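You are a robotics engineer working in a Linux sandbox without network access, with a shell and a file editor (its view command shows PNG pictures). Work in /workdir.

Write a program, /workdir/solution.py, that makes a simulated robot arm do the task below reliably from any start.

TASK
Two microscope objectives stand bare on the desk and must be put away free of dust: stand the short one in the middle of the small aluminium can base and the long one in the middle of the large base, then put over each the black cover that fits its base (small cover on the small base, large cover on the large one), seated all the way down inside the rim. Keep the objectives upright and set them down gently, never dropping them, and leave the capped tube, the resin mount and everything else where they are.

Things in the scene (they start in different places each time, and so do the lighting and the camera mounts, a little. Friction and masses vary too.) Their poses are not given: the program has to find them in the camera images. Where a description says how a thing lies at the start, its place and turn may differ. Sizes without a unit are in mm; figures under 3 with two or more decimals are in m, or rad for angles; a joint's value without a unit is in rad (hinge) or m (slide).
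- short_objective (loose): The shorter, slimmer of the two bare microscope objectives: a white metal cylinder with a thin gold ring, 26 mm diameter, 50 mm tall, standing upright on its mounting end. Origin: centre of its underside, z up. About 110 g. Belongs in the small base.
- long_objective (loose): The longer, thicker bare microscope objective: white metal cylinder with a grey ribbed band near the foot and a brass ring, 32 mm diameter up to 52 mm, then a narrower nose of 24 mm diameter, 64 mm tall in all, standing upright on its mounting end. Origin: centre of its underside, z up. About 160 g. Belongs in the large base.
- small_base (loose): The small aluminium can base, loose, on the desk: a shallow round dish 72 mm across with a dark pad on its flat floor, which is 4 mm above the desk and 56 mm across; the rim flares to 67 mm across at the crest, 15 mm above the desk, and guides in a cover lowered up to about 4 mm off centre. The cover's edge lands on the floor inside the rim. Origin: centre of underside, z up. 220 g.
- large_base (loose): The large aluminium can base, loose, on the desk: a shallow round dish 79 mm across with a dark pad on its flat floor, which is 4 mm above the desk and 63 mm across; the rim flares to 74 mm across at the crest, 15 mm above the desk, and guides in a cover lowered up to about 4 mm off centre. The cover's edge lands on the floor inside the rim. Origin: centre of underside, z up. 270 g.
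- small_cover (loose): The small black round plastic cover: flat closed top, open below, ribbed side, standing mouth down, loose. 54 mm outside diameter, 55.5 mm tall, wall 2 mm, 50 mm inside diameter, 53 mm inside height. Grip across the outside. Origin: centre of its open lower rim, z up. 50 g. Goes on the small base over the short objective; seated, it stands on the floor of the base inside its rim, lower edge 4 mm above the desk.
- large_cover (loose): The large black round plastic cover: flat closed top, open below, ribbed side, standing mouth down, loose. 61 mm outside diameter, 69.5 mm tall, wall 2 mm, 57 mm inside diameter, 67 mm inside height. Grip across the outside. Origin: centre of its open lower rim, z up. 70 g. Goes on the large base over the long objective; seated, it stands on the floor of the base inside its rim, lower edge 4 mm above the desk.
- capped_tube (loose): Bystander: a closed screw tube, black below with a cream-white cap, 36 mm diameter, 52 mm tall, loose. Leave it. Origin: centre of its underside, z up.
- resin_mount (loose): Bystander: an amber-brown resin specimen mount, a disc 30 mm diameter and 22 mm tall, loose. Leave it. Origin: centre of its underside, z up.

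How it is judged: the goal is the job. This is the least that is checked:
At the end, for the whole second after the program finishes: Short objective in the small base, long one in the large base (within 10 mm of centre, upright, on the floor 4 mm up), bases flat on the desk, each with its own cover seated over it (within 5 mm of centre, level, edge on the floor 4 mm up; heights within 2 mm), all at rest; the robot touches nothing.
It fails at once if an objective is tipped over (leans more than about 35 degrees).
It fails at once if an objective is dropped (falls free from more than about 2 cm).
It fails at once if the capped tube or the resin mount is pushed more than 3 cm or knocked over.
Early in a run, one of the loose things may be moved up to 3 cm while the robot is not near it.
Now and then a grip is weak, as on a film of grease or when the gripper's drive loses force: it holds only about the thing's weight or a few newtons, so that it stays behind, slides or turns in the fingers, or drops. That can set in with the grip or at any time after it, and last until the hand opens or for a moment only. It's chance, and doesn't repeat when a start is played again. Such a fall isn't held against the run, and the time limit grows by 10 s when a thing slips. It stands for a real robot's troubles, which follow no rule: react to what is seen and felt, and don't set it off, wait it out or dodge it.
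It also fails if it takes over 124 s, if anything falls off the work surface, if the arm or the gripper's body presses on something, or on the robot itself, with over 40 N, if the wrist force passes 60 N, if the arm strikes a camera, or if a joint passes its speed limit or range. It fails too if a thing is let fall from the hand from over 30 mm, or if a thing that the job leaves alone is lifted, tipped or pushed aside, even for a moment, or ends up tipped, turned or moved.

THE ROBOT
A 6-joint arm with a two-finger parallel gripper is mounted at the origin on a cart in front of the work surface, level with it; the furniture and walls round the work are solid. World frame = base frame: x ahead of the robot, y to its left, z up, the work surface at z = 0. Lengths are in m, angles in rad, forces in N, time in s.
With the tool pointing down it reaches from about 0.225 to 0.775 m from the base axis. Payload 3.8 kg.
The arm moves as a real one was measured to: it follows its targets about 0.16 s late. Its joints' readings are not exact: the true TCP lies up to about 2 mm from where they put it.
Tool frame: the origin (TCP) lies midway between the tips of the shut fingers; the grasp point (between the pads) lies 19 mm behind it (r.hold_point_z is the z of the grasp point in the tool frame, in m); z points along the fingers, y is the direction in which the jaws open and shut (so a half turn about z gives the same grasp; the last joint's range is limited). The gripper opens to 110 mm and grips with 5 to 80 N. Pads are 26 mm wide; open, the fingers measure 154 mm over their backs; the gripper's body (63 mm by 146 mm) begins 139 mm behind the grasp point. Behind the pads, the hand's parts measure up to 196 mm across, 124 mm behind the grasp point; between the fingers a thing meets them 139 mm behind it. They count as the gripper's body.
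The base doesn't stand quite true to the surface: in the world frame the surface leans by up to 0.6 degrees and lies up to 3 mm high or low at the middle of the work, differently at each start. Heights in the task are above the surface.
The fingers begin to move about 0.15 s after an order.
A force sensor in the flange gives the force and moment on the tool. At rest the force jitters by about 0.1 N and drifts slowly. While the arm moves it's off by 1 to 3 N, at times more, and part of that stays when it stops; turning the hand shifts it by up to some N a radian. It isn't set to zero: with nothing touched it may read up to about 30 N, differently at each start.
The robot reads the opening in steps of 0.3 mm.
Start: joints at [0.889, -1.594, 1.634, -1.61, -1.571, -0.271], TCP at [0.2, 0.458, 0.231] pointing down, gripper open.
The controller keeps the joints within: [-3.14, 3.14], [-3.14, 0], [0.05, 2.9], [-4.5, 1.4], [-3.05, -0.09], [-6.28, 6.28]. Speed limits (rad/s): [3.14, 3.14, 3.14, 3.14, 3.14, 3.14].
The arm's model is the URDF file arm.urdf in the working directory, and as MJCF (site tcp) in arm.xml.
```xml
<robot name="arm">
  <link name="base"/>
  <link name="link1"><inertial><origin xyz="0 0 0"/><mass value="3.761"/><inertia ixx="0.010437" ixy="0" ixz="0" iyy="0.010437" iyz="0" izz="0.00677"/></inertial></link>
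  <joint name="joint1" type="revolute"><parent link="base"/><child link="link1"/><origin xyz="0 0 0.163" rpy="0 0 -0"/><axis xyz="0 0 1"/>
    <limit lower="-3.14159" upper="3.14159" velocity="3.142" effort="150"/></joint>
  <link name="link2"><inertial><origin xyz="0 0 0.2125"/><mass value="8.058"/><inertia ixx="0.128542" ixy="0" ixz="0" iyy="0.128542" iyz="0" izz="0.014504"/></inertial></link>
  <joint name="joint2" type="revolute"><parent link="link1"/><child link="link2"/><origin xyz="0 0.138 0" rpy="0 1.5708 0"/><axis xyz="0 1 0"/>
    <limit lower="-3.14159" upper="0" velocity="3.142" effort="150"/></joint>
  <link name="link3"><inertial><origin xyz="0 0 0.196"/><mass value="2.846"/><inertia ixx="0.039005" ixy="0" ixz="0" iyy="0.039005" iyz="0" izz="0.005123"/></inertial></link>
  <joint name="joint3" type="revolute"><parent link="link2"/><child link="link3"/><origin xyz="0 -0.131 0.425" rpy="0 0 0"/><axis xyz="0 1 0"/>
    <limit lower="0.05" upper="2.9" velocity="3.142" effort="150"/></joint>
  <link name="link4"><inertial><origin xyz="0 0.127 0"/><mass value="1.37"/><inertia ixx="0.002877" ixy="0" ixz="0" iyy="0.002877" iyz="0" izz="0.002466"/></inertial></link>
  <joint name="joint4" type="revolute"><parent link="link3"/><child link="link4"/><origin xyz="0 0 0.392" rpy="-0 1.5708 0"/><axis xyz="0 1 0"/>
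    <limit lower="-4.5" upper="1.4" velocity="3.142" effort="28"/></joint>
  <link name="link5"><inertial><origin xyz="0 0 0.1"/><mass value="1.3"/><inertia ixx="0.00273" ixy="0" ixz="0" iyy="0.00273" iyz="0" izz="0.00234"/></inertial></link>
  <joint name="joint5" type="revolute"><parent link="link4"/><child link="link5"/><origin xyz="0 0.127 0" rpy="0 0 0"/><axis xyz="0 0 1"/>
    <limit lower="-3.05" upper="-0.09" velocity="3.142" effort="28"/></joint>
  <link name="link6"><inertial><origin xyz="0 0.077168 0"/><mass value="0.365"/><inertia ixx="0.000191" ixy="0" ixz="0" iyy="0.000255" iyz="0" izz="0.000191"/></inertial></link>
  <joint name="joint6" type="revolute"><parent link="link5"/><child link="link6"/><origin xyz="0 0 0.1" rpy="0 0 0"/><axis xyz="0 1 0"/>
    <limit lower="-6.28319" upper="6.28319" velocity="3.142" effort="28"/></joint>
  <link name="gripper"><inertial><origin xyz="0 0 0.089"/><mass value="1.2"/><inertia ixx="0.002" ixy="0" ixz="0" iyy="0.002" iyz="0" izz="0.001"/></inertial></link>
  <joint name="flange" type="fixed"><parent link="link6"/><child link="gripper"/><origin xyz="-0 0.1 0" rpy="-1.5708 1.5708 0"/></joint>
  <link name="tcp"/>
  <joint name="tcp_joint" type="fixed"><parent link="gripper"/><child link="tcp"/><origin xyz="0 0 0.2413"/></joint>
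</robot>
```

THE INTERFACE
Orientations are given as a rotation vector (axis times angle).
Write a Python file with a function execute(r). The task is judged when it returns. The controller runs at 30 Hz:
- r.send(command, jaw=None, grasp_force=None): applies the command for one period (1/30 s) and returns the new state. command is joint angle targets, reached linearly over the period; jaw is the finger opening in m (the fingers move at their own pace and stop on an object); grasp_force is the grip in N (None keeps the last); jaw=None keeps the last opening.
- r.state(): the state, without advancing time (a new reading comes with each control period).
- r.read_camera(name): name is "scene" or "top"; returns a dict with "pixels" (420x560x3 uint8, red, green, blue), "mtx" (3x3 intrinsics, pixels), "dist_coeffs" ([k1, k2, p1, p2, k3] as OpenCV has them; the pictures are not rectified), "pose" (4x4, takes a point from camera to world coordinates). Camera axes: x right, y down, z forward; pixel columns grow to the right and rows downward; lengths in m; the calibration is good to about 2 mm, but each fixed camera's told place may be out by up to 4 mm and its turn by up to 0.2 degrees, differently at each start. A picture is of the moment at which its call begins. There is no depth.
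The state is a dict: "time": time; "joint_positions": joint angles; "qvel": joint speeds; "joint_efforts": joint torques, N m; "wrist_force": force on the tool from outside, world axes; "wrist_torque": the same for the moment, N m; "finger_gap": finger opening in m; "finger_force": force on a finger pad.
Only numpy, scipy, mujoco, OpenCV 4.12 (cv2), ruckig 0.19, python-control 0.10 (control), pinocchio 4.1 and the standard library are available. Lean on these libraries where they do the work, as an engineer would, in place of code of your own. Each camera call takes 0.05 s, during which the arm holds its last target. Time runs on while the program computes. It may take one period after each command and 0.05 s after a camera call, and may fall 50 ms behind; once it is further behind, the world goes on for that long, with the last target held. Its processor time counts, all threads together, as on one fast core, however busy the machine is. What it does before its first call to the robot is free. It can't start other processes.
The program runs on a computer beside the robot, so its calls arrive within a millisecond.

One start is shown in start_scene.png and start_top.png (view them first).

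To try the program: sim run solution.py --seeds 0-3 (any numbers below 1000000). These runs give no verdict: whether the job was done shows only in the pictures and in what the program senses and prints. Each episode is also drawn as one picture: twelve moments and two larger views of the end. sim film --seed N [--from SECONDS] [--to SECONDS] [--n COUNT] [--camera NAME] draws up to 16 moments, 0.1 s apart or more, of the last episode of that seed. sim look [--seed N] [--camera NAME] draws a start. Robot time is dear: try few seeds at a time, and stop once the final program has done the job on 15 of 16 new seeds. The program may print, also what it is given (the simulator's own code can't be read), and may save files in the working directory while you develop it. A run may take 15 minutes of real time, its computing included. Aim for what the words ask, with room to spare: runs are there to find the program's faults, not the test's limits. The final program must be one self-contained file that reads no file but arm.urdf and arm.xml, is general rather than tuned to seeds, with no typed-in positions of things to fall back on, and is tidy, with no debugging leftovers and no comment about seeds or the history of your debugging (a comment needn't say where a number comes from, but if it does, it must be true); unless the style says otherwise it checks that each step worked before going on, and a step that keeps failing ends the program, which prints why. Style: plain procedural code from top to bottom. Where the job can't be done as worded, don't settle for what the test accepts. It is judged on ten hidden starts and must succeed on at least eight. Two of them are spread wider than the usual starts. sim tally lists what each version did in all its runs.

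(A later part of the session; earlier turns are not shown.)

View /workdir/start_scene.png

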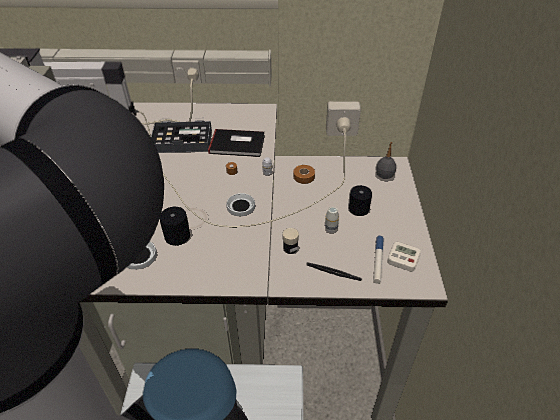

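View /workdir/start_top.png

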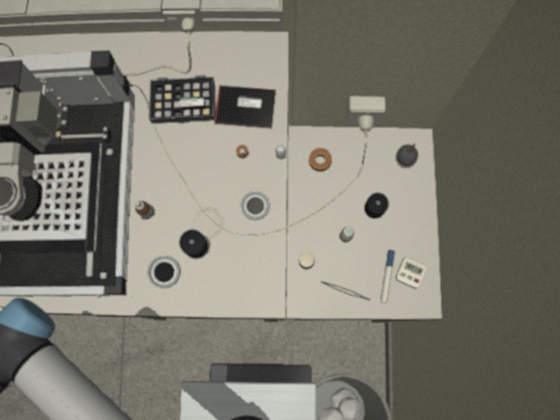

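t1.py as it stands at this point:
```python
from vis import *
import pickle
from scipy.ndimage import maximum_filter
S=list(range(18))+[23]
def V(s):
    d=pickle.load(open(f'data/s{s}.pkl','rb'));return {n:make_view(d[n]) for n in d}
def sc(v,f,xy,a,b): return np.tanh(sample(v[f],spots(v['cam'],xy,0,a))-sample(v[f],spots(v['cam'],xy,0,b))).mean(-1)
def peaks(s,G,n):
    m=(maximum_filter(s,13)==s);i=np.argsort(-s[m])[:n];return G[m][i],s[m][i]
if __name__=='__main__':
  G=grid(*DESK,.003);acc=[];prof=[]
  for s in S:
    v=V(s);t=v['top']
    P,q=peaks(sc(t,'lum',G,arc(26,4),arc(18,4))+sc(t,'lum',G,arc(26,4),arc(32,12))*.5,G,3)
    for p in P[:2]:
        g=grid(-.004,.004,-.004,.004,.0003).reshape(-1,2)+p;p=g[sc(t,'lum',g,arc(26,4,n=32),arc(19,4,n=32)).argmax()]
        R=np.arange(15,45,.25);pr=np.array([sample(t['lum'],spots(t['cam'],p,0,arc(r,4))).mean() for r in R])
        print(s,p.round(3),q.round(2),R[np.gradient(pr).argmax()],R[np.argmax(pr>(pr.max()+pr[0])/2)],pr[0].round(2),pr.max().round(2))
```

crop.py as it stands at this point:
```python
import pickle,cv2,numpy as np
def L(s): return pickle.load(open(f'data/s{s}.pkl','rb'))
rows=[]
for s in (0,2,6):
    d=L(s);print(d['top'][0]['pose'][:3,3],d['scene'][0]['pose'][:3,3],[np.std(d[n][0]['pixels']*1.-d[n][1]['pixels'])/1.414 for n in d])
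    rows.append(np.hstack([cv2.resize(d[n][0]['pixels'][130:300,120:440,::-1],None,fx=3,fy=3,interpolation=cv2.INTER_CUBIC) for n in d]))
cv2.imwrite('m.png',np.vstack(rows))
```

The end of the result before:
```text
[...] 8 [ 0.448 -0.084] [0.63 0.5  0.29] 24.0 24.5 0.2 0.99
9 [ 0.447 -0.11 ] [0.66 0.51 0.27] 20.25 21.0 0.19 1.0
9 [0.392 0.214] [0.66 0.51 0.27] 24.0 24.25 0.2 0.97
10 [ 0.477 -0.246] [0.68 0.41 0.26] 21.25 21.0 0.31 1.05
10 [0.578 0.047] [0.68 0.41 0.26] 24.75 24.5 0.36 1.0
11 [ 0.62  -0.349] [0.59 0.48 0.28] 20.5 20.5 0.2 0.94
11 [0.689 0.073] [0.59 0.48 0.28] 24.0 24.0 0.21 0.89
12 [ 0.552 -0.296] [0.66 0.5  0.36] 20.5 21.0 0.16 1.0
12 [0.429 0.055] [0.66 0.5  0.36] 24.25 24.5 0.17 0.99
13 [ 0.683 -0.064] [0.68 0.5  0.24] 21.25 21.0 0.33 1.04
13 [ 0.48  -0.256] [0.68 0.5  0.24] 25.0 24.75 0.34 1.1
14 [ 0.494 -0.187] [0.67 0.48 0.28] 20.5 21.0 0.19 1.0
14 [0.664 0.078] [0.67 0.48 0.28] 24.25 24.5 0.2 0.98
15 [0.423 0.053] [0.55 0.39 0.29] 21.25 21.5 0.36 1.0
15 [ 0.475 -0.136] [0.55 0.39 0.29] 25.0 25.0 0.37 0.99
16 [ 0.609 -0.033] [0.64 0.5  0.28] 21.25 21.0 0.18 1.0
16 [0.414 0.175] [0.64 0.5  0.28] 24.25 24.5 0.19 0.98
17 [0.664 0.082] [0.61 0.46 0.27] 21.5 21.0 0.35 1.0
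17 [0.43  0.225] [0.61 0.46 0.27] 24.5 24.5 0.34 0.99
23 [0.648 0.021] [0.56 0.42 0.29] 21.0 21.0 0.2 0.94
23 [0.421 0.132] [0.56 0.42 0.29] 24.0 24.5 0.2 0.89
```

```bash
cd /workdir; cat > t2.py <<'E'
from t1 import *
G=grid(*DESK,.002)
def term(v,f,xy,a,b,g): return np.tanh(g*(sample(v[f],spots(v['cam'],xy,0,a))-sample(v[f],spots(v['cam'],xy,0,b)))).mean(-1)
def outl(r,rt,h,d): return np.vstack([posts(r+d,8,h-14,6),arc(rt+1.5*d,h,100,260,4),arc(r+1.5*d,3,-60,60,3)])
acc={0:[],1:[]};vis=[]
for s in S:
    v=V(s);c=v['scene'];c['b']=np.clip(c['blue'],-.1,.08)*(c['lum']>.33)
    res=[]
    for k,(r,rt,h,zr) in enumerate([(13,9,50,24),(16,12,64,35)]):
        def f(G): return term(c,'b',G,outl(r,rt,h,-2),outl(r,rt,h,2),15)+.25*(term(c,'b',G,arc(r,zr+6,-60,60,5),arc(r,zr,-60,60,5),10)+term(c,'b',G,arc(r,zr-6,-60,60,5),arc(r,zr,-60,60,5),10))
        P,q=peaks(f(G),G,3);res.append((P[0].round(3),q.round(2)))
        g=grid(-.004,.004,-.004,.004,.0005).reshape(-1,2)+P[0];p=g[f(g).argmax()]
        B,Z=np.meshgrid(np.arange(-25,25,.25),np.arange(85,-25,-.25))
        pts=np.c_[0*B.ravel(),B.ravel(),Z.ravel()]*MM
        uv=spots(c['cam'],p,0,pts)
        im=np.hstack([sample(c['lum'],uv).reshape(B.shape)*200,128+700*sample(c['blue'],uv).reshape(B.shape)])
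        acc[k].append(im)
    print(s,res)
out=np.hstack([np.median(acc[k],0) for k in acc]);out=cv2.cvtColor(cv2.resize(np.clip(out,0,255).astype(np.uint8),None,fx=2,fy=2),cv2.COLOR_GRAY2BGR)
for z in range(-20,85,10): 
    y=int((85-z)*8);cv2.line(out,(0,y),(1600,y),(0,0,255));cv2.putText(out,str(z),(0,y),0,.5,(0,0,255))
for x in range(40,1600,80): cv2.line(out,(x,0),(x,900),(255,0,0))
cv2.imwrite('m.png',out)
E
python3 t2.py
```

View /workdir/m.png

```text
0 [(array([0.682, 0.096]), array([0.81, 0.71, 0.43], dtype=float32)), (array([0.532, 0.15 ]), array([0.62, 0.49, 0.35], dtype=float32))]
1 [(array([0.416, 0.216]), array([0.94, 0.81, 0.44], dtype=float32)), (array([ 0.606, -0.028]), array([0.67, 0.47, 0.35], dtype=float32))]
2 [(array([ 0.56 , -0.326]), array([0.8 , 0.7 , 0.41], dtype=float32)), (array([ 0.612, -0.044]), array([0.72, 0.47, 0.42], dtype=float32))]
3 [(array([0.48 , 0.144]), array([0.84, 0.75, 0.44], dtype=float32)), (array([ 0.634, -0.086]), array([0.53, 0.43, 0.35], dtype=float32))]
4 [(array([ 0.402, -0.406]), array([0.8 , 0.78, 0.69], dtype=float32)), (array([ 0.594, -0.042]), array([0.44, 0.44, 0.43], dtype=float32))]
5 [(array([ 0.402, -0.402]), array([0.76, 0.7 , 0.66], dtype=float32)), (array([ 0.412, -0.348]), array([0.39, 0.38, 0.38], dtype=float32))]
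6 [(array([ 0.466, -0.264]), array([0.91, 0.67, 0.64], dtype=float32)), (array([ 0.474, -0.058]), array([0.47, 0.41, 0.38], dtype=float32))]
7 [(array([ 0.716, -0.05 ]), array([0.77, 0.75, 0.46], dtype=float32)), (array([0.422, 0.23 ]), array([0.54, 0.41, 0.34], dtype=float32))]
8 [(array([ 0.536, -0.228]), array([0.83, 0.82, 0.67], dtype=float32)), (array([ 0.402, -0.4  ]), array([0.47, 0.44, 0.38], dtype=float32))]
9 [(array([0.484, 0.108]), array([0.97, 0.87, 0.54], dtype=float32)), (array([0.476, 0.106]), array([0.55, 0.41, 0.34], dtype=float32))]
10 [(array([0.476, 0.098]), array([0.77, 0.73, 0.49], dtype=float32)), (array([0.468, 0.096]), array([0.65, 0.44, 0.34], dtype=float32))]
11 [(array([ 0.508, -0.214]), array([0.88, 0.8 , 0.39], dtype=float32)), (array([0.514, 0.2  ]), array([0.61, 0.41, 0.39], dtype=float32))]
12 [(array([0.444, 0.256]), array([0.78, 0.69, 0.41], dtype=float32)), (array([0.686, 0.13 ]), array([0.43, 0.39, 0.35], dtype=float32))]
13 [(array([ 0.444, -0.002]), array([0.87, 0.85, 0.42], dtype=float32)), (array([ 0.572, -0.278]), array([0.66, 0.47, 0.33], dtype=float32))]
14 [(array([0.386, 0.188]), array([0.86, 0.78, 0.48], dtype=float32)), (array([0.488, 0.114]), array([0.7 , 0.47, 0.38], dtype=float32))]
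15 [(array([0.712, 0.136]), array([0.88, 0.81, 0.73], dtype=float32)), (array([0.7  , 0.132]), array([0.57, 0.45, 0.38], dtype=float32))]
16 [(array([0.514, 0.136]), array([0.77, 0.75, 0.74], dtype=float32)), (array([ 0.488, -0.276]), array([0.42, 0.38, 0.37], dtype=float32))]
17 [(array([ 0.564, -0.266]), array([0.91, 0.88, 0.49], dtype=float32)), (array([ 0.556, -0.264]), array([0.6 , 0.44, 0.35], dtype=float32))]
23 [(array([ 0.47 , -0.036]), array([0.84, 0.8 , 0.43], dtype=float32)), (array([0.418, 0.224]), array([0.58, 0.43, 0.38], dtype=float32))]
```

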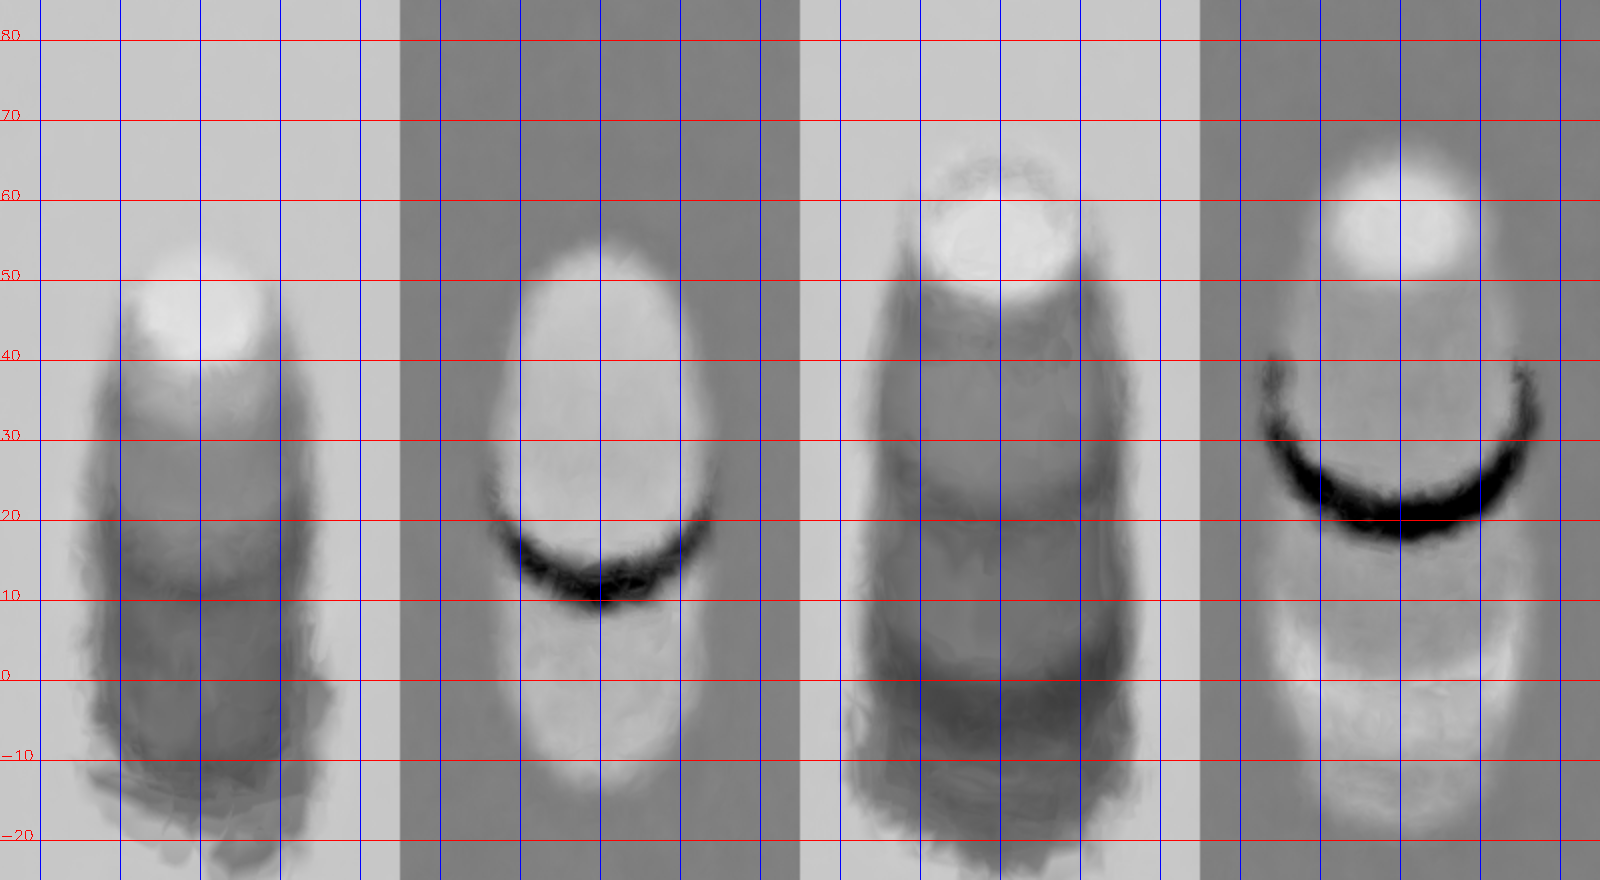

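```bash
cd /workdir; cat > t3.py <<'E'
from t1 import *
G=grid(.77,.86,-.56,-.44,.002);tot={'top':0,'scene':0}
for s in S:
    v=V(s)
    for n in v:
        pts=np.c_[np.zeros(30),np.zeros(30),np.linspace(.03,.25,30)]
        tot[n]=tot[n]+np.abs((sample(v[n]['lum'],spots(v[n]['cam'],G,0,pts+[0,.003,0]))-sample(v[n]['lum'],spots(v[n]['cam'],G,0,pts-[0,.003,0]))).mean(-1))
for i in range(0,46,5): print(G[i,0,0].round(3),[G[i,tot[n][i].argmax(),1].round(3) for n in tot])
v=V(1);ims=[]
for n in v:
    im=cv2.resize(np.clip(v[n]['rel'][...,::-1]*200,0,255).astype(np.uint8),None,fx=3,fy=3,interpolation=2)
    def box(lo,hi,col):
        import itertools
        C=list(itertools.product(*zip(lo,hi)))
        for a,b in itertools.combinations(C,2):
            if sum(x!=y for x,y in zip(a,b))==1:
                cv2.polylines(im,[(project(v[n]['cam'],np.linspace(a,b,10))*3+1).astype(np.int32)],False,col)
    box((.35,.305,0),(.92,.8,.06),(0,0,255));box((.82,.305,0),(.92,.8,.2),(0,255,0));box((.45,.40,0),(.92,.8,.3),(255,0,0));box((.76,-.33,.08),(.8,-.24,.16),(255,0,0))
    ims.append(im[:1000,:1400])
cv2.imwrite('m.png',np.vstack(ims))
E
python3 t3.py
```

View /workdir/m.png

```text
0.77 [np.float64(-0.452), np.float64(-0.458)]
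0.78 [np.float64(-0.456), np.float64(-0.46)]
0.79 [np.float64(-0.462), np.float64(-0.464)]
0.8 [np.float64(-0.47), np.float64(-0.468)]
0.81 [np.float64(-0.476), np.float64(-0.47)]
0.82 [np.float64(-0.484), np.float64(-0.474)]
0.83 [np.float64(-0.492), np.float64(-0.476)]
0.84 [np.float64(-0.498), np.float64(-0.48)]
0.85 [np.float64(-0.506), np.float64(-0.484)]
0.86 [np.float64(-0.512), np.float64(-0.486)]
```

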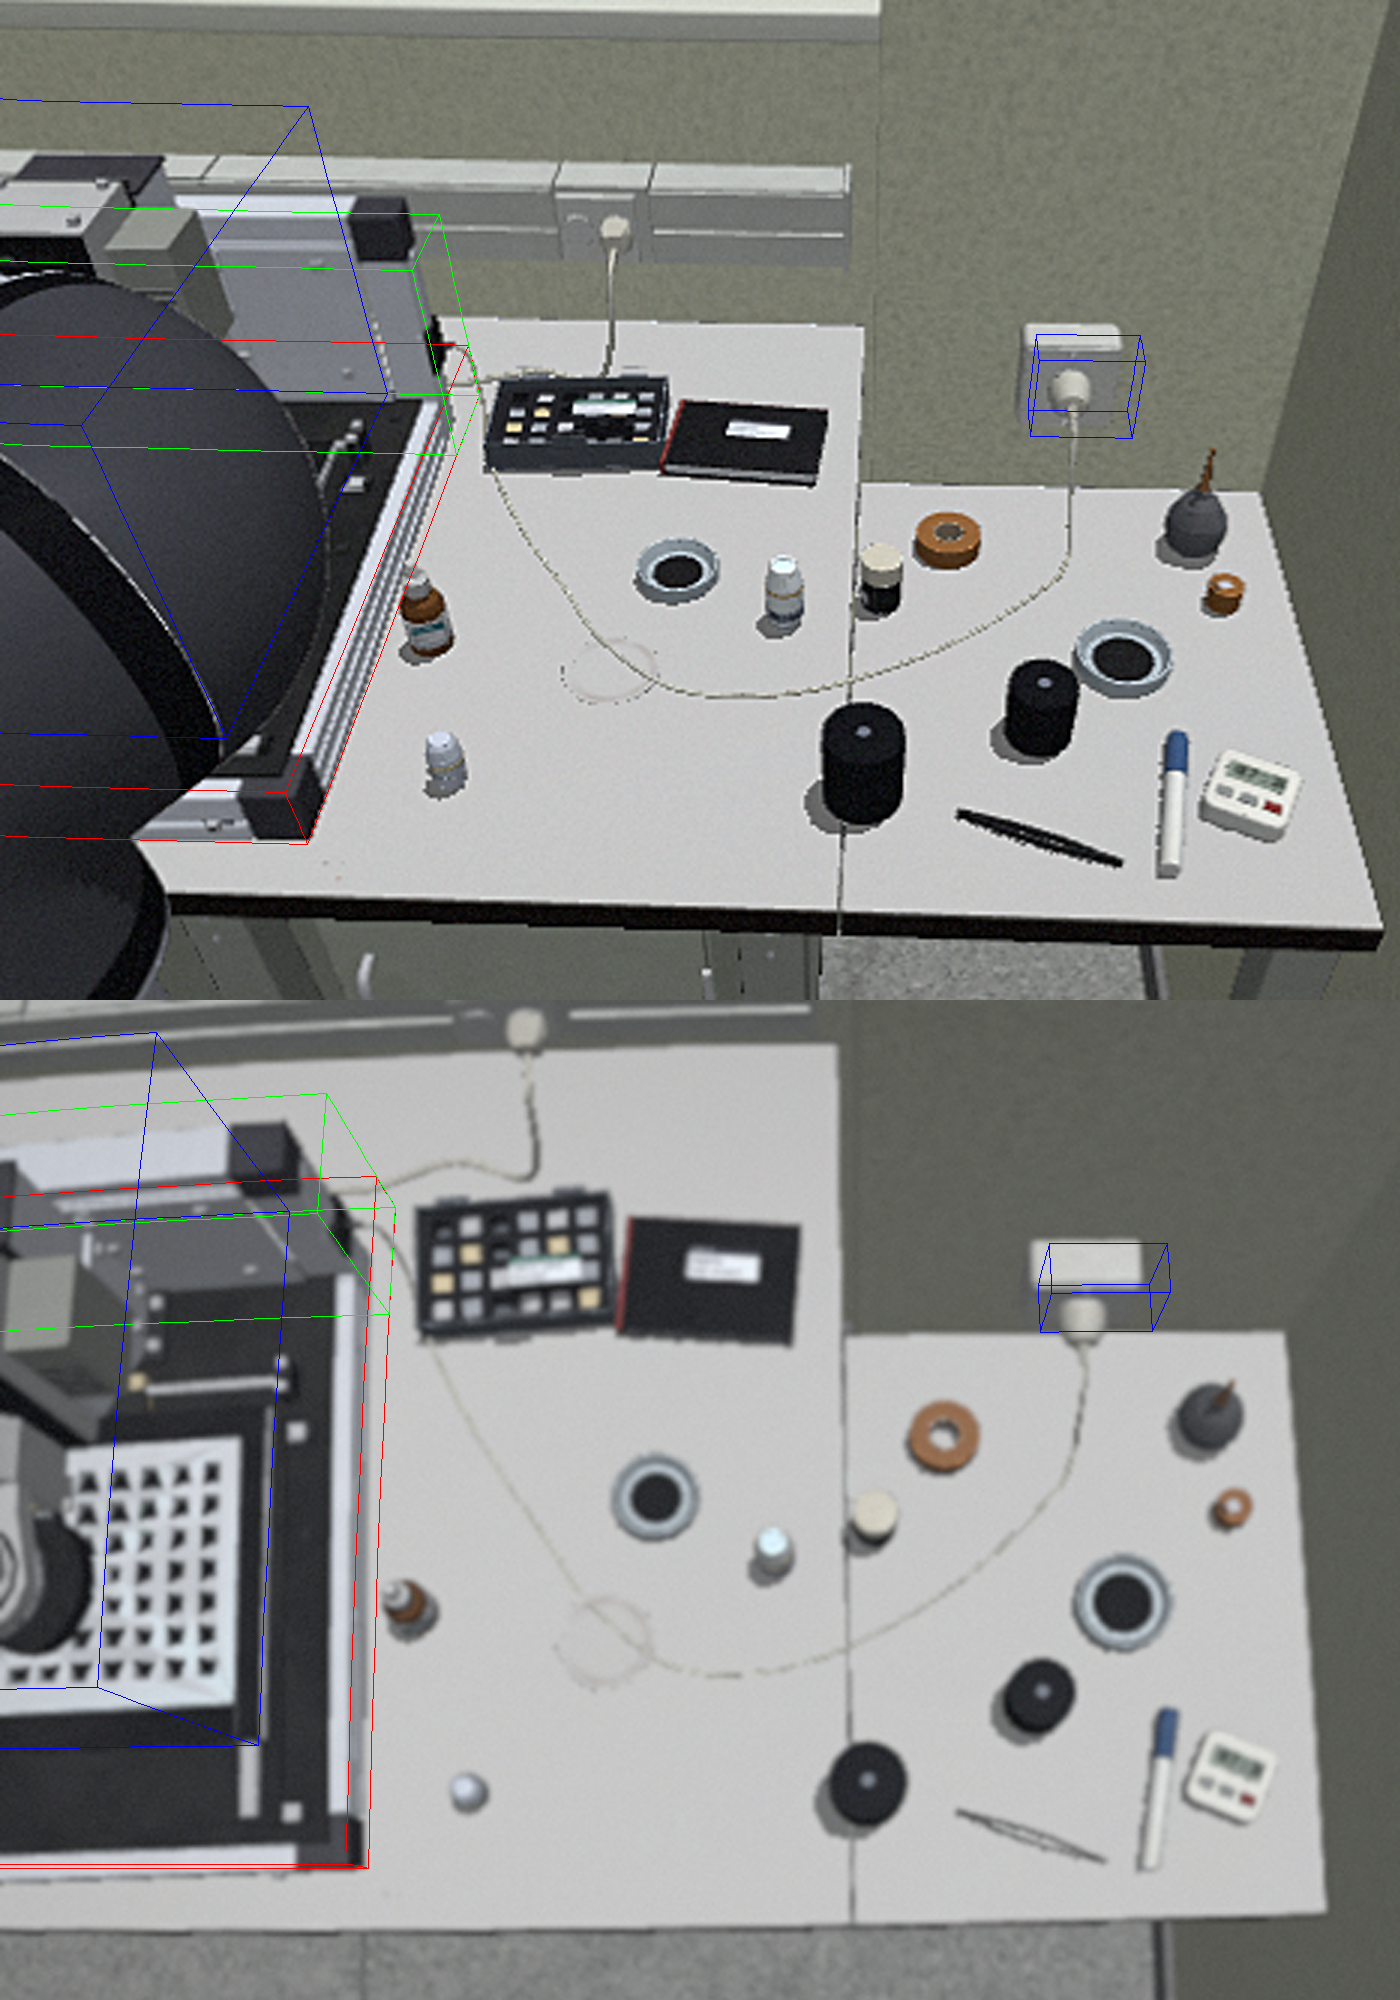

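```bash
cd /workdir; cat > part_a.py <<'E'
"""Stand each microscope objective in its can base and seat the matching cover over it.

The arm parks out of view, both cameras locate the things, one thing is carried and set down
by feel, and the next look checks the result and decides the next step. The told camera poses
and the desk plane are refined from the things both cameras see and from where the hand
really put them.
"""
import itertools

import cv2
import mujoco
import numpy as np
import ruckig
from scipy import ndimage
from scipy.optimize import least_squares
from scipy.spatial.transform import Rotation

MM = 1e-3

# name: (radius, height) in mm
SIZE = {
    "small_base": (36, 15), "large_base": (39.5, 15),
    "small_cover": (27, 55.5), "large_cover": (30.5, 69.5),
    "short_objective": (13, 50), "long_objective": (16, 64),
    "capped_tube": (18, 52),
}
BASES = ("small_base", "large_base")
COVERS = ("small_cover", "large_cover")
OBJECTIVES = ("short_objective", "long_objective")
BASE_OF = dict(zip(OBJECTIVES + COVERS, BASES + BASES))
FLOOR = 4 * MM  # floor of a base above the desk

# The free part of the desk (x0, x1, y0, y1) and the furniture round it (low and high corner).
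DESK = (0.31, 0.79, -0.46, 0.30)
FURNITURE = {
    "side_wall": ((-0.6, -0.6, -0.5), (1.2, -0.465, 1.5)),
    "back_wall": ((0.795, -0.6, -0.5), (1.2, -0.085, 1.5)),
    "wall_socket": ((0.745, -0.345, 0.06), (0.8, -0.24, 0.165)),
    "microscope_frame": ((0.35, 0.303, 0.0), (0.95, 0.9, 0.075)),
    "microscope_column": ((0.42, 0.40, 0.0), (0.95, 0.9, 0.5)),
    "microscope_back": ((0.81, 0.303, 0.0), (0.95, 0.9, 0.23)),
}
MAP_STEP = 2 * MM  # cell size of the height map


# ---------------------------------------------------------------- cameras

def grid(x0, x1, y0, y1, step):
    xs, ys = np.arange(x0, x1 + step / 2, step), np.arange(y0, y1 + step / 2, step)
    return np.stack(np.meshgrid(xs, ys, indexing="ij"), -1)


def grid_around(xy, reach, step):
    return xy + grid(-reach, reach, -reach, reach, step)


def with_z(xy, z):
    return np.concatenate([xy, np.broadcast_to(z, xy.shape[:-1])[..., None]], -1)


def desk_z(cell, xy):
    height, slope_x, slope_y = cell["plane"]
    return height + slope_x * (xy[..., 0] - 0.55) + slope_y * (xy[..., 1] + 0.08)


def project(cam, points):
    local = (points - cam["pos"]) @ cam["rot"]
    flat = local[..., :2] / local[..., 2:]
    r2 = flat[..., :1] ** 2 + flat[..., 1:] ** 2
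    return flat * (1 + cam["dist"][0] * r2) * cam["focal"] + cam["centre"]


def sample(image, uv):
    """Bilinear image values at the pixel places uv[..., 2]."""
    flat = uv.reshape(-1, 2).astype(np.float32)
    padded = np.pad(flat, ((0, -len(flat) % 512), (0, 0))).reshape(-1, 512, 2)
    values = cv2.remap(image, padded, None, cv2.INTER_LINEAR, borderMode=cv2.BORDER_REPLICATE)
    return values.ravel()[:len(flat)].reshape(uv.shape[:-1])


def take_view(r, cell, name, count):
    """Brightness and blueness relative to the bare desk, from the mean of some pictures.

    Blueness tells the metal parts from the desk and hardly changes in a shadow.
    """
    shots = [r.read_camera(name) for _ in range(count)]
    if name not in cell["told"]:
        pose, mtx = shots[0]["pose"], shots[0]["mtx"]
        cell["told"][name] = cell["cams"][name] = dict(
            pos=pose[:3, 3], rot=pose[:3, :3], focal=np.diag(mtx)[:2], centre=mtx[:2, 2],
            dist=shots[0]["dist_coeffs"])
    rgb = np.mean([shot["pixels"] for shot in shots], 0, dtype=np.float32)
    rows, cols = rgb.shape[:2]
    uv = project(cell["cams"][name], with_z(grid(*DESK, 0.012), 0.0)).reshape(-1, 2)
    uv = np.clip(uv.round().astype(int), 0, (cols - 1, rows - 1))

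    def quadratic(places):
        u, v = np.moveaxis(np.clip(places, uv.min(0), uv.max(0)) / cols, -1, 0)
        return np.stack([np.ones_like(u), u, v, u * u, u * v, v * v], -1)

    colours, basis = rgb[uv[:, 1], uv[:, 0]], quadratic(uv)
    fit = np.median(colours, 0)
    for tolerance in (0.15, 0.06, 0.04):
        bare = np.abs(colours / fit - 1).max(1) < tolerance
        weights = np.linalg.lstsq(basis[bare], colours[bare], rcond=None)[0]
        fit = basis @ weights
    coarse = quadratic(grid(5, cols - 5, 5, rows - 5, 10).swapaxes(0, 1)) @ weights
    relative = rgb / cv2.resize(coarse.astype(np.float32), (cols, rows))
    light = relative.mean(2)
    blue = (relative[..., 2] - relative[..., 0]) / (light + 0.2)
    return dict(light=light, blue=blue, metal=np.clip(blue, -0.1, 0.08) * (light > 0.3))


# ---------------------------------------------------------------- what the things look like
# A model is a list of cues (camera, channel, points where the channel is high, points where
# it is low, usual contrast, weight). Points are in mm round the thing's origin, x towards
# the camera.

def arc(radius, z, start=0, stop=360, count=16):
    angle = np.radians(start + (stop - start) * (np.arange(count) + 0.5) / count)
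    return np.c_[radius * np.cos(angle), radius * np.sin(angle), np.full(count, z)] * MM


def flanks(radius, low, high, count):
    return np.vstack([arc(radius, z, count=2) for z in np.linspace(low, high, count)])


def base_model(radius, pad):
    def rim(d):
        return np.vstack([arc(radius + d, 15, 90, 270), arc(radius + d, 1, -90, 90)])

    return [("top", "light", arc(pad + 2.5, 4, count=24), arc(pad - 2.5, 4, count=24), 0.5, 2),
            ("top", "light", arc(pad + 4, 4), arc(radius - 3.5, 13), 0.3, 0.5),
            ("scene", "light", arc(pad + 2, 4, 60, 300, 24), arc(pad - 2, 4, 60, 300, 24), 0.6, 2),
            ("scene", "metal", rim(-2.5), rim(2.5), 0.06, 1)]


def cover_model(radius, height):
    def outline(d):
        return np.vstack([arc(radius + d, height - 1, 90, 270, 8), arc(radius + d, 0, -90, 90, 8),
                          flanks(radius + d, 15, height - 10, 3)])

    dot, round_dot = arc(1.5, height, count=8), arc(7.5, height, count=8)
    return [cue for camera in ("top", "scene") for cue in (
        (camera, "light", outline(2.5), outline(-2.5), 0.6, 1),
        (camera, "light", dot, round_dot, 0.3, 1))]


def objective_model(radius, height, face, ring):
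    def outline(d):
        return np.vstack([flanks(radius + d, 10, height - 16, 6),
                          arc(face + 1.5 * d, height - 1, 100, 260, 5)])

    def band(z):
        return arc(radius, z, -70, 70, 9)

    return [("top", "light", arc(face - 3, height - 1), arc(face + 3, height - 1), 0.25, 2),
            ("scene", "light", arc(face - 3, height - 1, -110, 110, 8),
             arc(face + 3, height - 1, -110, 110, 8), 0.35, 1),
            ("scene", "metal", outline(-2), outline(2), 0.06, 1),
            ("scene", "metal", np.vstack([band(ring + 5), band(ring - 5)]),
             np.vstack([band(ring), band(ring)]), 0.1, 1)]


def tube_model(radius, height):
    cap, beyond = arc(radius - 4, height, 70, 290, 10), arc(radius + 4, height, 70, 290, 10)
    return [("top", "blue", arc(radius + 4, height), arc(radius - 4, height), 0.06, 1),
            ("scene", "blue", beyond, cap, 0.06, 1),
            ("scene", "light", cap, arc(radius, 25, -60, 60, 10), 0.7, 1)]


MODEL = {
    "small_base": base_model(36, 21), "large_base": base_model(39.5, 24.5),
    "small_cover": cover_model(27, 55.5), "large_cover": cover_model(30.5, 69.5),
    "short_objective": objective_model(13, 50, 8.5, 25.5),
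    "long_objective": objective_model(16, 64, 11, 43),
    "capped_tube": tube_model(18, 52),
}


# ---------------------------------------------------------------- finding the things

def model_pixels(cell, camera, xy, z, points):
    """Where a camera sees the model points of a thing at xy, z above the desk."""
    cam = cell["cams"][camera]
    toward = cam["pos"][:2] - xy
    toward /= np.linalg.norm(toward, axis=-1, keepdims=True)
    c, s = toward[..., :1], toward[..., 1:]
    return project(cam, np.stack([xy[..., :1] + c * points[:, 0] - s * points[:, 1],
                                  xy[..., 1:] + s * points[:, 0] + c * points[:, 1],
                                  (desk_z(cell, xy) + z)[..., None] + points[:, 2]], -1))


def outline_mask(cell, views, camera, things, margin):
    """The pixels of a camera that the things fill, grown by a margin in mm."""
    mask = np.zeros_like(views[camera]["light"])
    for thing in things:
        radius, height = SIZE[thing["name"]]
        ends = np.vstack([arc(radius + margin, 0), arc(radius + margin, height)])
        uv = model_pixels(cell, camera, thing["xy"], thing["z"], ends)
        cv2.fillConvexPoly(mask, cv2.convexHull(uv.round().astype(np.int32)), 1.0)
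    return mask


def rate(cell, views, cues, xy, z, hidden=None, hidden_at=None):
    """How well the pictures show the cues at the places xy: about 0.7 if fully, 0 if not."""
    total = 0
    for camera, channel, high, low, contrast, weight in cues:
        points = np.stack([high, low]).reshape(-1, 3)
        uv = model_pixels(cell, camera, xy, z, points)
        values = sample(views[camera][channel], uv)
        match = np.tanh((values[..., :len(high)] - values[..., len(high):]) / contrast)
        if hidden is not None:
            if hidden_at is not None:
                uv = model_pixels(cell, camera, hidden_at, z, points)
            unseen = sample(hidden[camera], uv) > 0
            match = np.where(unseen[..., :len(high)] | unseen[..., len(high):], 0.3, match)
        total = total + weight * match.mean(-1)
    return total / sum(cue[-1] for cue in cues)


def cues_of(name, camera):
    return [cue for cue in MODEL[name] if cue[0] == camera]


def resting_z(things, xy):
    """Height above the desk of what stands at xy: the floor of a base, or the desk."""
    in_base = any(np.linalg.norm(xy - things[b]["xy"]) < 25 * MM for b in BASES if b in things)
    return FLOOR if in_base else 0.0


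def candidates(cell, views, things, name, slack, hidden):
    """The likeliest places of a thing: peaks in the top view, rated in both views."""
    places = grid(*DESK, 3 * MM)
    first_cue = [(*cue[:2], cue[2][::2], cue[3][::2], *cue[4:]) for cue in cues_of(name, "top")[:1]]
    score = rate(cell, views, first_cue, places, 0.0)
    peak = score == ndimage.maximum_filter(score, 7)
    found = []
    for xy in places[peak][np.argsort(-score[peak])[:4 if name in BASES else 24]]:
        z = 0.0 if name in BASES else resting_z(things, xy)
        near = grid_around(xy, 3 * MM, MM).reshape(-1, 2)
        top = rate(cell, views, cues_of(name, "top"), near, z)
        xy = near[top.argmax()]
        scene = rate(cell, views, cues_of(name, "scene"), grid_around(xy, slack, 1.5 * MM), z, hidden)
        found.append(dict(name=name, xy=xy, z=z, score=(top.max() + scene.max()) / 2))
    return sorted(found, key=lambda thing: -thing["score"])


def find(cell, views, things, names, slack, hidden=None):
    """Give each name its own place, the best choice taken together; doubtful ones are left out."""
    options = [[c for c in candidates(cell, views, things, name, slack, hidden)[:4]
                if c["score"] > MIN_SCORE] + [None] for name in names]

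    def worth(choice):
        chosen = [c for c in choice if c]
        apart = all(np.linalg.norm(a["xy"] - b["xy"]) > 22 * MM
                    for a, b in itertools.combinations(chosen, 2))
        return sum(c["score"] for c in chosen) if apart else -1

    return {c["name"]: c for c in max(itertools.product(*options), key=worth) if c}


MIN_SCORE = 0.33


def mark_height(thing):
    """Height above the desk of the point of a thing that the cameras measure."""
    return FLOOR if thing["name"] in BASES else thing["z"] + SIZE[thing["name"]][1] * MM


def measure(cell, views, thing, others, slack):
    """Note the pixel at which each camera sees the thing, to a fraction of a pixel."""
    thing["pixel"] = {}
    for camera, cam in cell["cams"].items():
        cues = cues_of(thing["name"], camera)
        distance = np.linalg.norm(thing["xy"] - cam["pos"][:2])
        front = [o for o in others if o["name"] not in BASES and (
            thing["name"] in BASES and np.linalg.norm(o["xy"] - thing["xy"]) < 25 * MM
            or np.linalg.norm(o["xy"] - cam["pos"][:2]) < distance)]
        hidden = {camera: outline_mask(cell, views, camera, front, 3)}
        xy = thing["xy"]
        for reach, step in ((slack if camera == "scene" else 3 * MM, MM), (2.4 * MM, 0.3 * MM)):
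            near = grid_around(xy, reach, step).reshape(-1, 2)
            score = rate(cell, views, cues, near, thing["z"], hidden, xy)
            weight = np.maximum(score - score.max() + 0.15 * (score.max() - np.median(score)), 0)
            xy = (weight + 1e-12) @ near / (weight + 1e-12).sum()
        if score.max() > MIN_SCORE and np.ptp(score) > 0.06:
            thing["pixel"][camera] = project(cam, with_z(xy, desk_z(cell, xy) + mark_height(thing)))


def pixel_misfit(cell, thing, xy, rise=0.0):
    """Misfit of a thing at xy with the pixels measured, in standard deviations."""
    point = with_z(xy, desk_z(cell, xy) + mark_height(thing) + rise)
    rough = 2.0 if thing["name"] in OBJECTIVES else 1.0
    return [(project(cell["cams"][camera], point) - uv) / (PIXEL_NOISE[camera] * rough)
            for camera, uv in thing["pixel"].items()]


PIXEL_NOISE = {"top": 0.15, "scene": 0.25}


def triangulate(cell, thing):
    if thing["pixel"]:
        thing["xy"] = least_squares(lambda xy: np.concatenate(pixel_misfit(cell, thing, xy)),
                                    thing["xy"], x_scale=MM, method="lm").x


def calibrate(cell):
    """Refine the camera poses and the desk plane from the landmarks and the carries so far.

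    The fingers centre a thing between them, so a carried thing ends up exactly under the
    hand along the jaw axis; across that axis, and in height, it keeps its offset from the pick.
    """
    seen = cell["landmarks"] + [thing for carry in cell["carries"] for thing in carry["seen"]]
    spread = np.r_[np.tile([2.2 * MM] * 3 + [0.0018] * 3 + [0.002], 2), 2 * MM, 0.005, 0.005]

    def apply(x):
        errors = x[:len(spread)] * spread
        for (name, told), e in zip(cell["told"].items(), errors[:14].reshape(2, 7)):
            cell["cams"][name] = dict(told, pos=told["pos"] + e[:3], focal=told["focal"] * (1 + e[6]),
                                      rot=cv2.Rodrigues(e[3:6])[0] @ told["rot"])
        cell["plane"] = errors[14:]
        return [thing["xy"] + d * MM for thing, d in zip(seen, x[len(spread):].reshape(-1, 2))]

    def misfit(x):
        places = apply(x)
        parts = [x[:len(spread)], x[len(spread):] / 30]
        for thing, xy in zip(seen, places):
            parts += pixel_misfit(cell, thing, xy)
        carried = places[len(cell["landmarks"]):]
        for carry, start, end in zip(cell["carries"], carried[::2], carried[1::2]):
            before, after = (offset_in_hand(cell, pose, xy, thing["z"]) for pose, xy, thing
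                             in zip(carry["poses"], (start, end), carry["seen"]))
            parts.append(np.array([after[0] - before[0], after[1], after[2] - before[2]]) / (0.7 * MM))
        return np.concatenate(parts)

    start = np.zeros(len(spread) + 2 * len(seen))
    apply(least_squares(misfit, start, loss="cauchy" if cell["carries"] else "soft_l1",
                        f_scale=3.0, max_nfev=12, ftol=1e-3).x)


def offset_in_hand(cell, pose, xy, z):
    """A thing's origin from the grasp point: across the jaw axis, along it, and upwards."""
    dx, dy = xy - pose[:2]
    c, s = np.cos(pose[3]), np.sin(pose[3])
    return np.array([c * dy - s * dx, c * dx + s * dy, desk_z(cell, xy) + z - pose[2]])


def find_clutter(cell, views, things):
    """Cells of the height map with something dark or coloured that is none of the known things."""
    top = views["top"]
    black = np.median([np.median(sample(top["light"], model_pixels(
        cell, "top", things[name]["xy"], things[name]["z"], arc(15, SIZE[name][1]))))
        for name in COVERS if name in things] or [0.2])
    odd = (top["light"] < black + 0.25 * (1 - black)) | (np.abs(top["blue"]) > 0.17)
    odd &= outline_mask(cell, views, "top", things.values(), 6) == 0
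    odd = cv2.morphologyEx(odd.astype(np.float32), cv2.MORPH_OPEN, np.ones((3, 3)))
    places = grid(*DESK, MAP_STEP)
    corners = np.array([DESK[i] for i in (0, 2, 0, 3, 1, 3, 1, 2)]).reshape(4, 2)
    border = project(cell["cams"]["top"], with_z(corners, 0.0)).round().astype(np.int32)
    odd *= cv2.erode(cv2.fillConvexPoly(np.zeros_like(odd), border, 1.0), np.ones((3, 3)))
    return np.any([sample(odd, project(cell["cams"]["top"], with_z(places, z))) > 0.3
                   for z in (0.0, 0.025)], 0)


def look(r, cell):
    """Find everything with both cameras; the arm must be parked."""
    views = {camera: take_view(r, cell, camera, 2) for camera in ("top", "scene")}
    before, first = cell["things"], not cell["landmarks"]
    slack = 13.5 * MM if first else 3 * MM
    things = find(cell, views, before, COVERS, slack)
    hidden = {camera: outline_mask(cell, views, camera, things.values(), 2) for camera in views}
    for name in BASES:
        if name in before and any(np.linalg.norm(things[c]["xy"] - before[name]["xy"]) < 25 * MM
                                  for c in COVERS if c in things):
            things[name] = dict(before[name], covered=True)
    things.update(find(cell, views, things, [b for b in BASES if b not in things], slack, hidden))
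    if first:
        for thing in things.values():
            measure(cell, views, thing, [o for o in things.values() if o is not thing], slack)
        cell["landmarks"] = [dict(thing) for thing in things.values()]
        calibrate(cell)
    things.update(find(cell, views, things, OBJECTIVES + ("capped_tube",), 3 * MM, hidden))
    for thing in things.values():
        measure(cell, views, thing, [o for o in things.values() if o is not thing], 5 * MM)
        triangulate(cell, thing)
    cell.update(things=things, views=views, clutter=find_clutter(cell, views, things))


def new_cell():
    return dict(told={}, cams={}, plane=np.zeros(3), things={}, landmarks=[], carries=[])
E
cat > tv.py <<'E'
import sys,pickle,time,os
os.environ['OMP_NUM_THREADS']='1';os.environ['OPENBLAS_NUM_THREADS']='1'
from part_a import *
import part_a
np.set_printoptions(precision=2,suppress=True,linewidth=200)
class Fake:
    def __init__(s,d): s.d=d;s.i=0
    def read_camera(s,n): s.i+=1;return s.d[n][s.i%len(s.d[n])]
def draw(cell):
    ims=[]
    for n in ('top','scene'):
        im=cv2.cvtColor(cv2.resize(np.clip(cell['views'][n]['light']*200,0,255).astype(np.uint8),None,fx=2,fy=2),8)
        for t in cell['things'].values():
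            r_,h=SIZE[t['name']];col=(0,0,255) if t['name'][0]=='s' else (255,0,0) if t['name'][0]=='l' else (0,200,0)
            for z in(0,h): cv2.polylines(im,[(model_pixels(cell,n,t['xy'],t['z'],arc(r_,z))*2+1).astype(np.int32)],True,col)
        if n=='top':
            uv=(project(cell['cams'][n],with_z(grid(*DESK,MAP_STEP)[cell['clutter']],0.))*2).astype(int);im[uv[:,1],uv[:,0]]=(0,255,255)
        ims.append(im[230:660,200:940])
    return np.hstack(ims)
if __name__=='__main__':
  S=list(range(18))+[23];out=[];res={}
  for s in S:
    cell=new_cell();t=time.process_time();look(Fake(pickle.load(open(f'data/s{s}.pkl','rb'))),cell);t=time.process_time()-t
    print(s,f'{t:.2f}s',cell['plane']*1e3,' '.join(f"{n[:7]}:{cell['things'][n]['score']:.2f}/{len(cell['things'][n]['pixel'])}" if n in cell['things'] else n+':MISSING' for n in SIZE))
    for n,th in cell['things'].items():
        if len(th['pixel'])==2:
            p=with_z(th['xy'],desk_z(cell,th['xy'])+mark_height(th))
            res.setdefault(n,[]).append(np.concatenate([th['pixel'][c]-project(cell['cams'][c],p) for c in('top','scene')]))
    out.append(draw(cell))
  for n in res: print(n,np.mean(res[n],0),np.std(res[n],0),np.abs(res[n]).max(0))
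  for k in range(0,20,5): cv2.imwrite(f'm{k//5}.png',np.vstack(out[k:k+5]))
E
python3 tv.py
```

```text
0 0.61s [-0.18 -0.99  5.52] small_b:0.78/2 large_b:0.77/2 small_c:0.74/2 large_c:0.74/2 short_o:0.60/2 long_ob:0.71/2 capped_:0.81/2
1 0.53s [ 0.57 -2.33  0.75] small_b:0.74/2 large_b:0.78/2 small_c:0.81/2 large_c:0.82/2 short_o:0.69/2 long_ob:0.74/2 capped_:0.82/2
2 0.54s [-0.63 -0.35  1.31] small_b:0.82/2 large_b:0.79/2 small_c:0.78/2 large_c:0.80/2 short_o:0.67/2 long_ob:0.68/2 capped_:0.84/2
3 0.54s [-0.07  0.61 -2.26] small_b:0.80/2 large_b:0.79/2 small_c:0.82/2 large_c:0.83/2 short_o:0.71/2 long_ob:0.52/1 capped_:0.82/2
4 0.55s [ 0.87 -1.63 -3.69] small_b:0.74/2 large_b:0.71/2 small_c:0.79/2 large_c:0.79/2 short_o:0.64/2 long_ob:0.48/2 capped_:0.70/2
5 0.60s [ 0.26 -1.05  1.2 ] small_b:0.78/2 large_b:0.79/2 small_c:0.75/2 large_c:0.76/2 short_o:0.61/2 long_ob:0.55/2 capped_:0.70/2
6 0.59s [ 0.72 -2.49  1.08] small_b:0.72/2 large_b:0.69/2 small_c:0.72/2 large_c:0.78/2 short_o:0.61/2 long_ob:0.58/2 capped_:0.68/2
7 0.58s [-0.46 -0.03  7.35] small_b:0.73/2 large_b:0.78/2 small_c:0.78/2 large_c:0.70/2 short_o:0.59/2 long_ob:0.50/2 capped_:0.68/1
8 0.57s [ 1.   -1.37 -8.79] small_b:0.78/2 large_b:0.78/2 small_c:0.83/2 large_c:0.80/2 short_o:0.62/2 long_ob:0.48/1 capped_:0.65/1
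9 0.56s [-0.4  -1.65 -1.65] small_b:0.79/2 large_b:0.78/2 small_c:0.81/2 large_c:0.75/2 short_o:0.63/2 long_ob:0.62/2 capped_:0.70/2
10 0.54s [ 0.48 -1.22  1.59] small_b:0.78/2 large_b:0.73/2 small_c:0.74/2 large_c:0.67/2 short_o:0.66/2 long_ob:0.66/2 capped_:0.80/2
11 0.61s [-0.31  1.22 -2.96] small_b:0.73/2 large_b:0.71/2 small_c:0.79/2 large_c:0.80/2 short_o:0.69/2 long_ob:0.74/2 capped_:0.83/2
12 0.54s [ 0.04  2.47 -4.71] small_b:0.79/2 large_b:0.81/2 small_c:0.78/2 large_c:0.79/2 short_o:0.64/2 long_ob:0.51/2 capped_:0.67/2
13 0.53s [-0.03 -0.24  0.13] small_b:0.79/2 large_b:0.83/2 small_c:0.78/2 large_c:0.77/2 short_o:0.73/2 long_ob:0.59/2 capped_:0.83/2
14 0.55s [0.37 0.67 0.79] small_b:0.74/2 large_b:0.71/2 small_c:0.78/2 large_c:0.77/2 short_o:0.68/2 long_ob:0.68/2 capped_:0.77/2
15 0.54s [-0.45 -1.47  7.23] small_b:0.74/2 large_b:0.73/2 small_c:0.76/2 large_c:0.76/2 short_o:0.50/2 long_ob:0.47/2 capped_:0.72/2
16 0.54s [ 0.49 -2.61 -0.1 ] small_b:0.76/2 large_b:0.76/2 small_c:0.78/2 large_c:0.82/2 short_o:0.64/2 long_ob:0.58/2 capped_:0.70/2
17 0.55s [ 0.71 -0.85  2.28] small_b:0.77/2 large_b:0.77/2 small_c:0.76/2 large_c:0.75/2 short_o:0.73/2 long_ob:0.66/2 capped_:0.74/2
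23 0.54s [ 0.24  0.47 -4.16] small_b:0.67/2 large_b:0.67/2 small_c:0.72/2 large_c:0.78/2 short_o:0.67/2 long_ob:0.54/2 capped_:0.82/2
small_cover [-0.01 -0.01  0.03  0.03] [0.03 0.02 0.08 0.08] [0.07 0.03 0.22 0.15]
large_cover [-0.01  0.01  0.02 -0.01] [0.03 0.04 0.07 0.17] [0.06 0.15 0.14 0.61]
small_base [-0.   -0.02 -0.01  0.07] [0.05 0.14 0.11 0.54] [0.2  0.62 0.32 2.33]
large_base [ 0.01  0.01 -0.03 -0.03] [0.03 0.03 0.07 0.13] [0.06 0.13 0.16 0.51]
short_objective [ 0.08  0.16 -0.19 -0.71] [0.2  0.08 0.54 0.32] [0.36 0.28 0.93 1.25]
long_objective [ 0.08  0.03 -0.22 -0.18] [0.12 0.08 0.34 0.28] [0.34 0.15 0.91 0.76]
capped_tube [ 0.07 -0.01 -0.21 -0.05] [0.23 0.14 0.67 0.63] [0.42 0.27 1.21 1.16]
```

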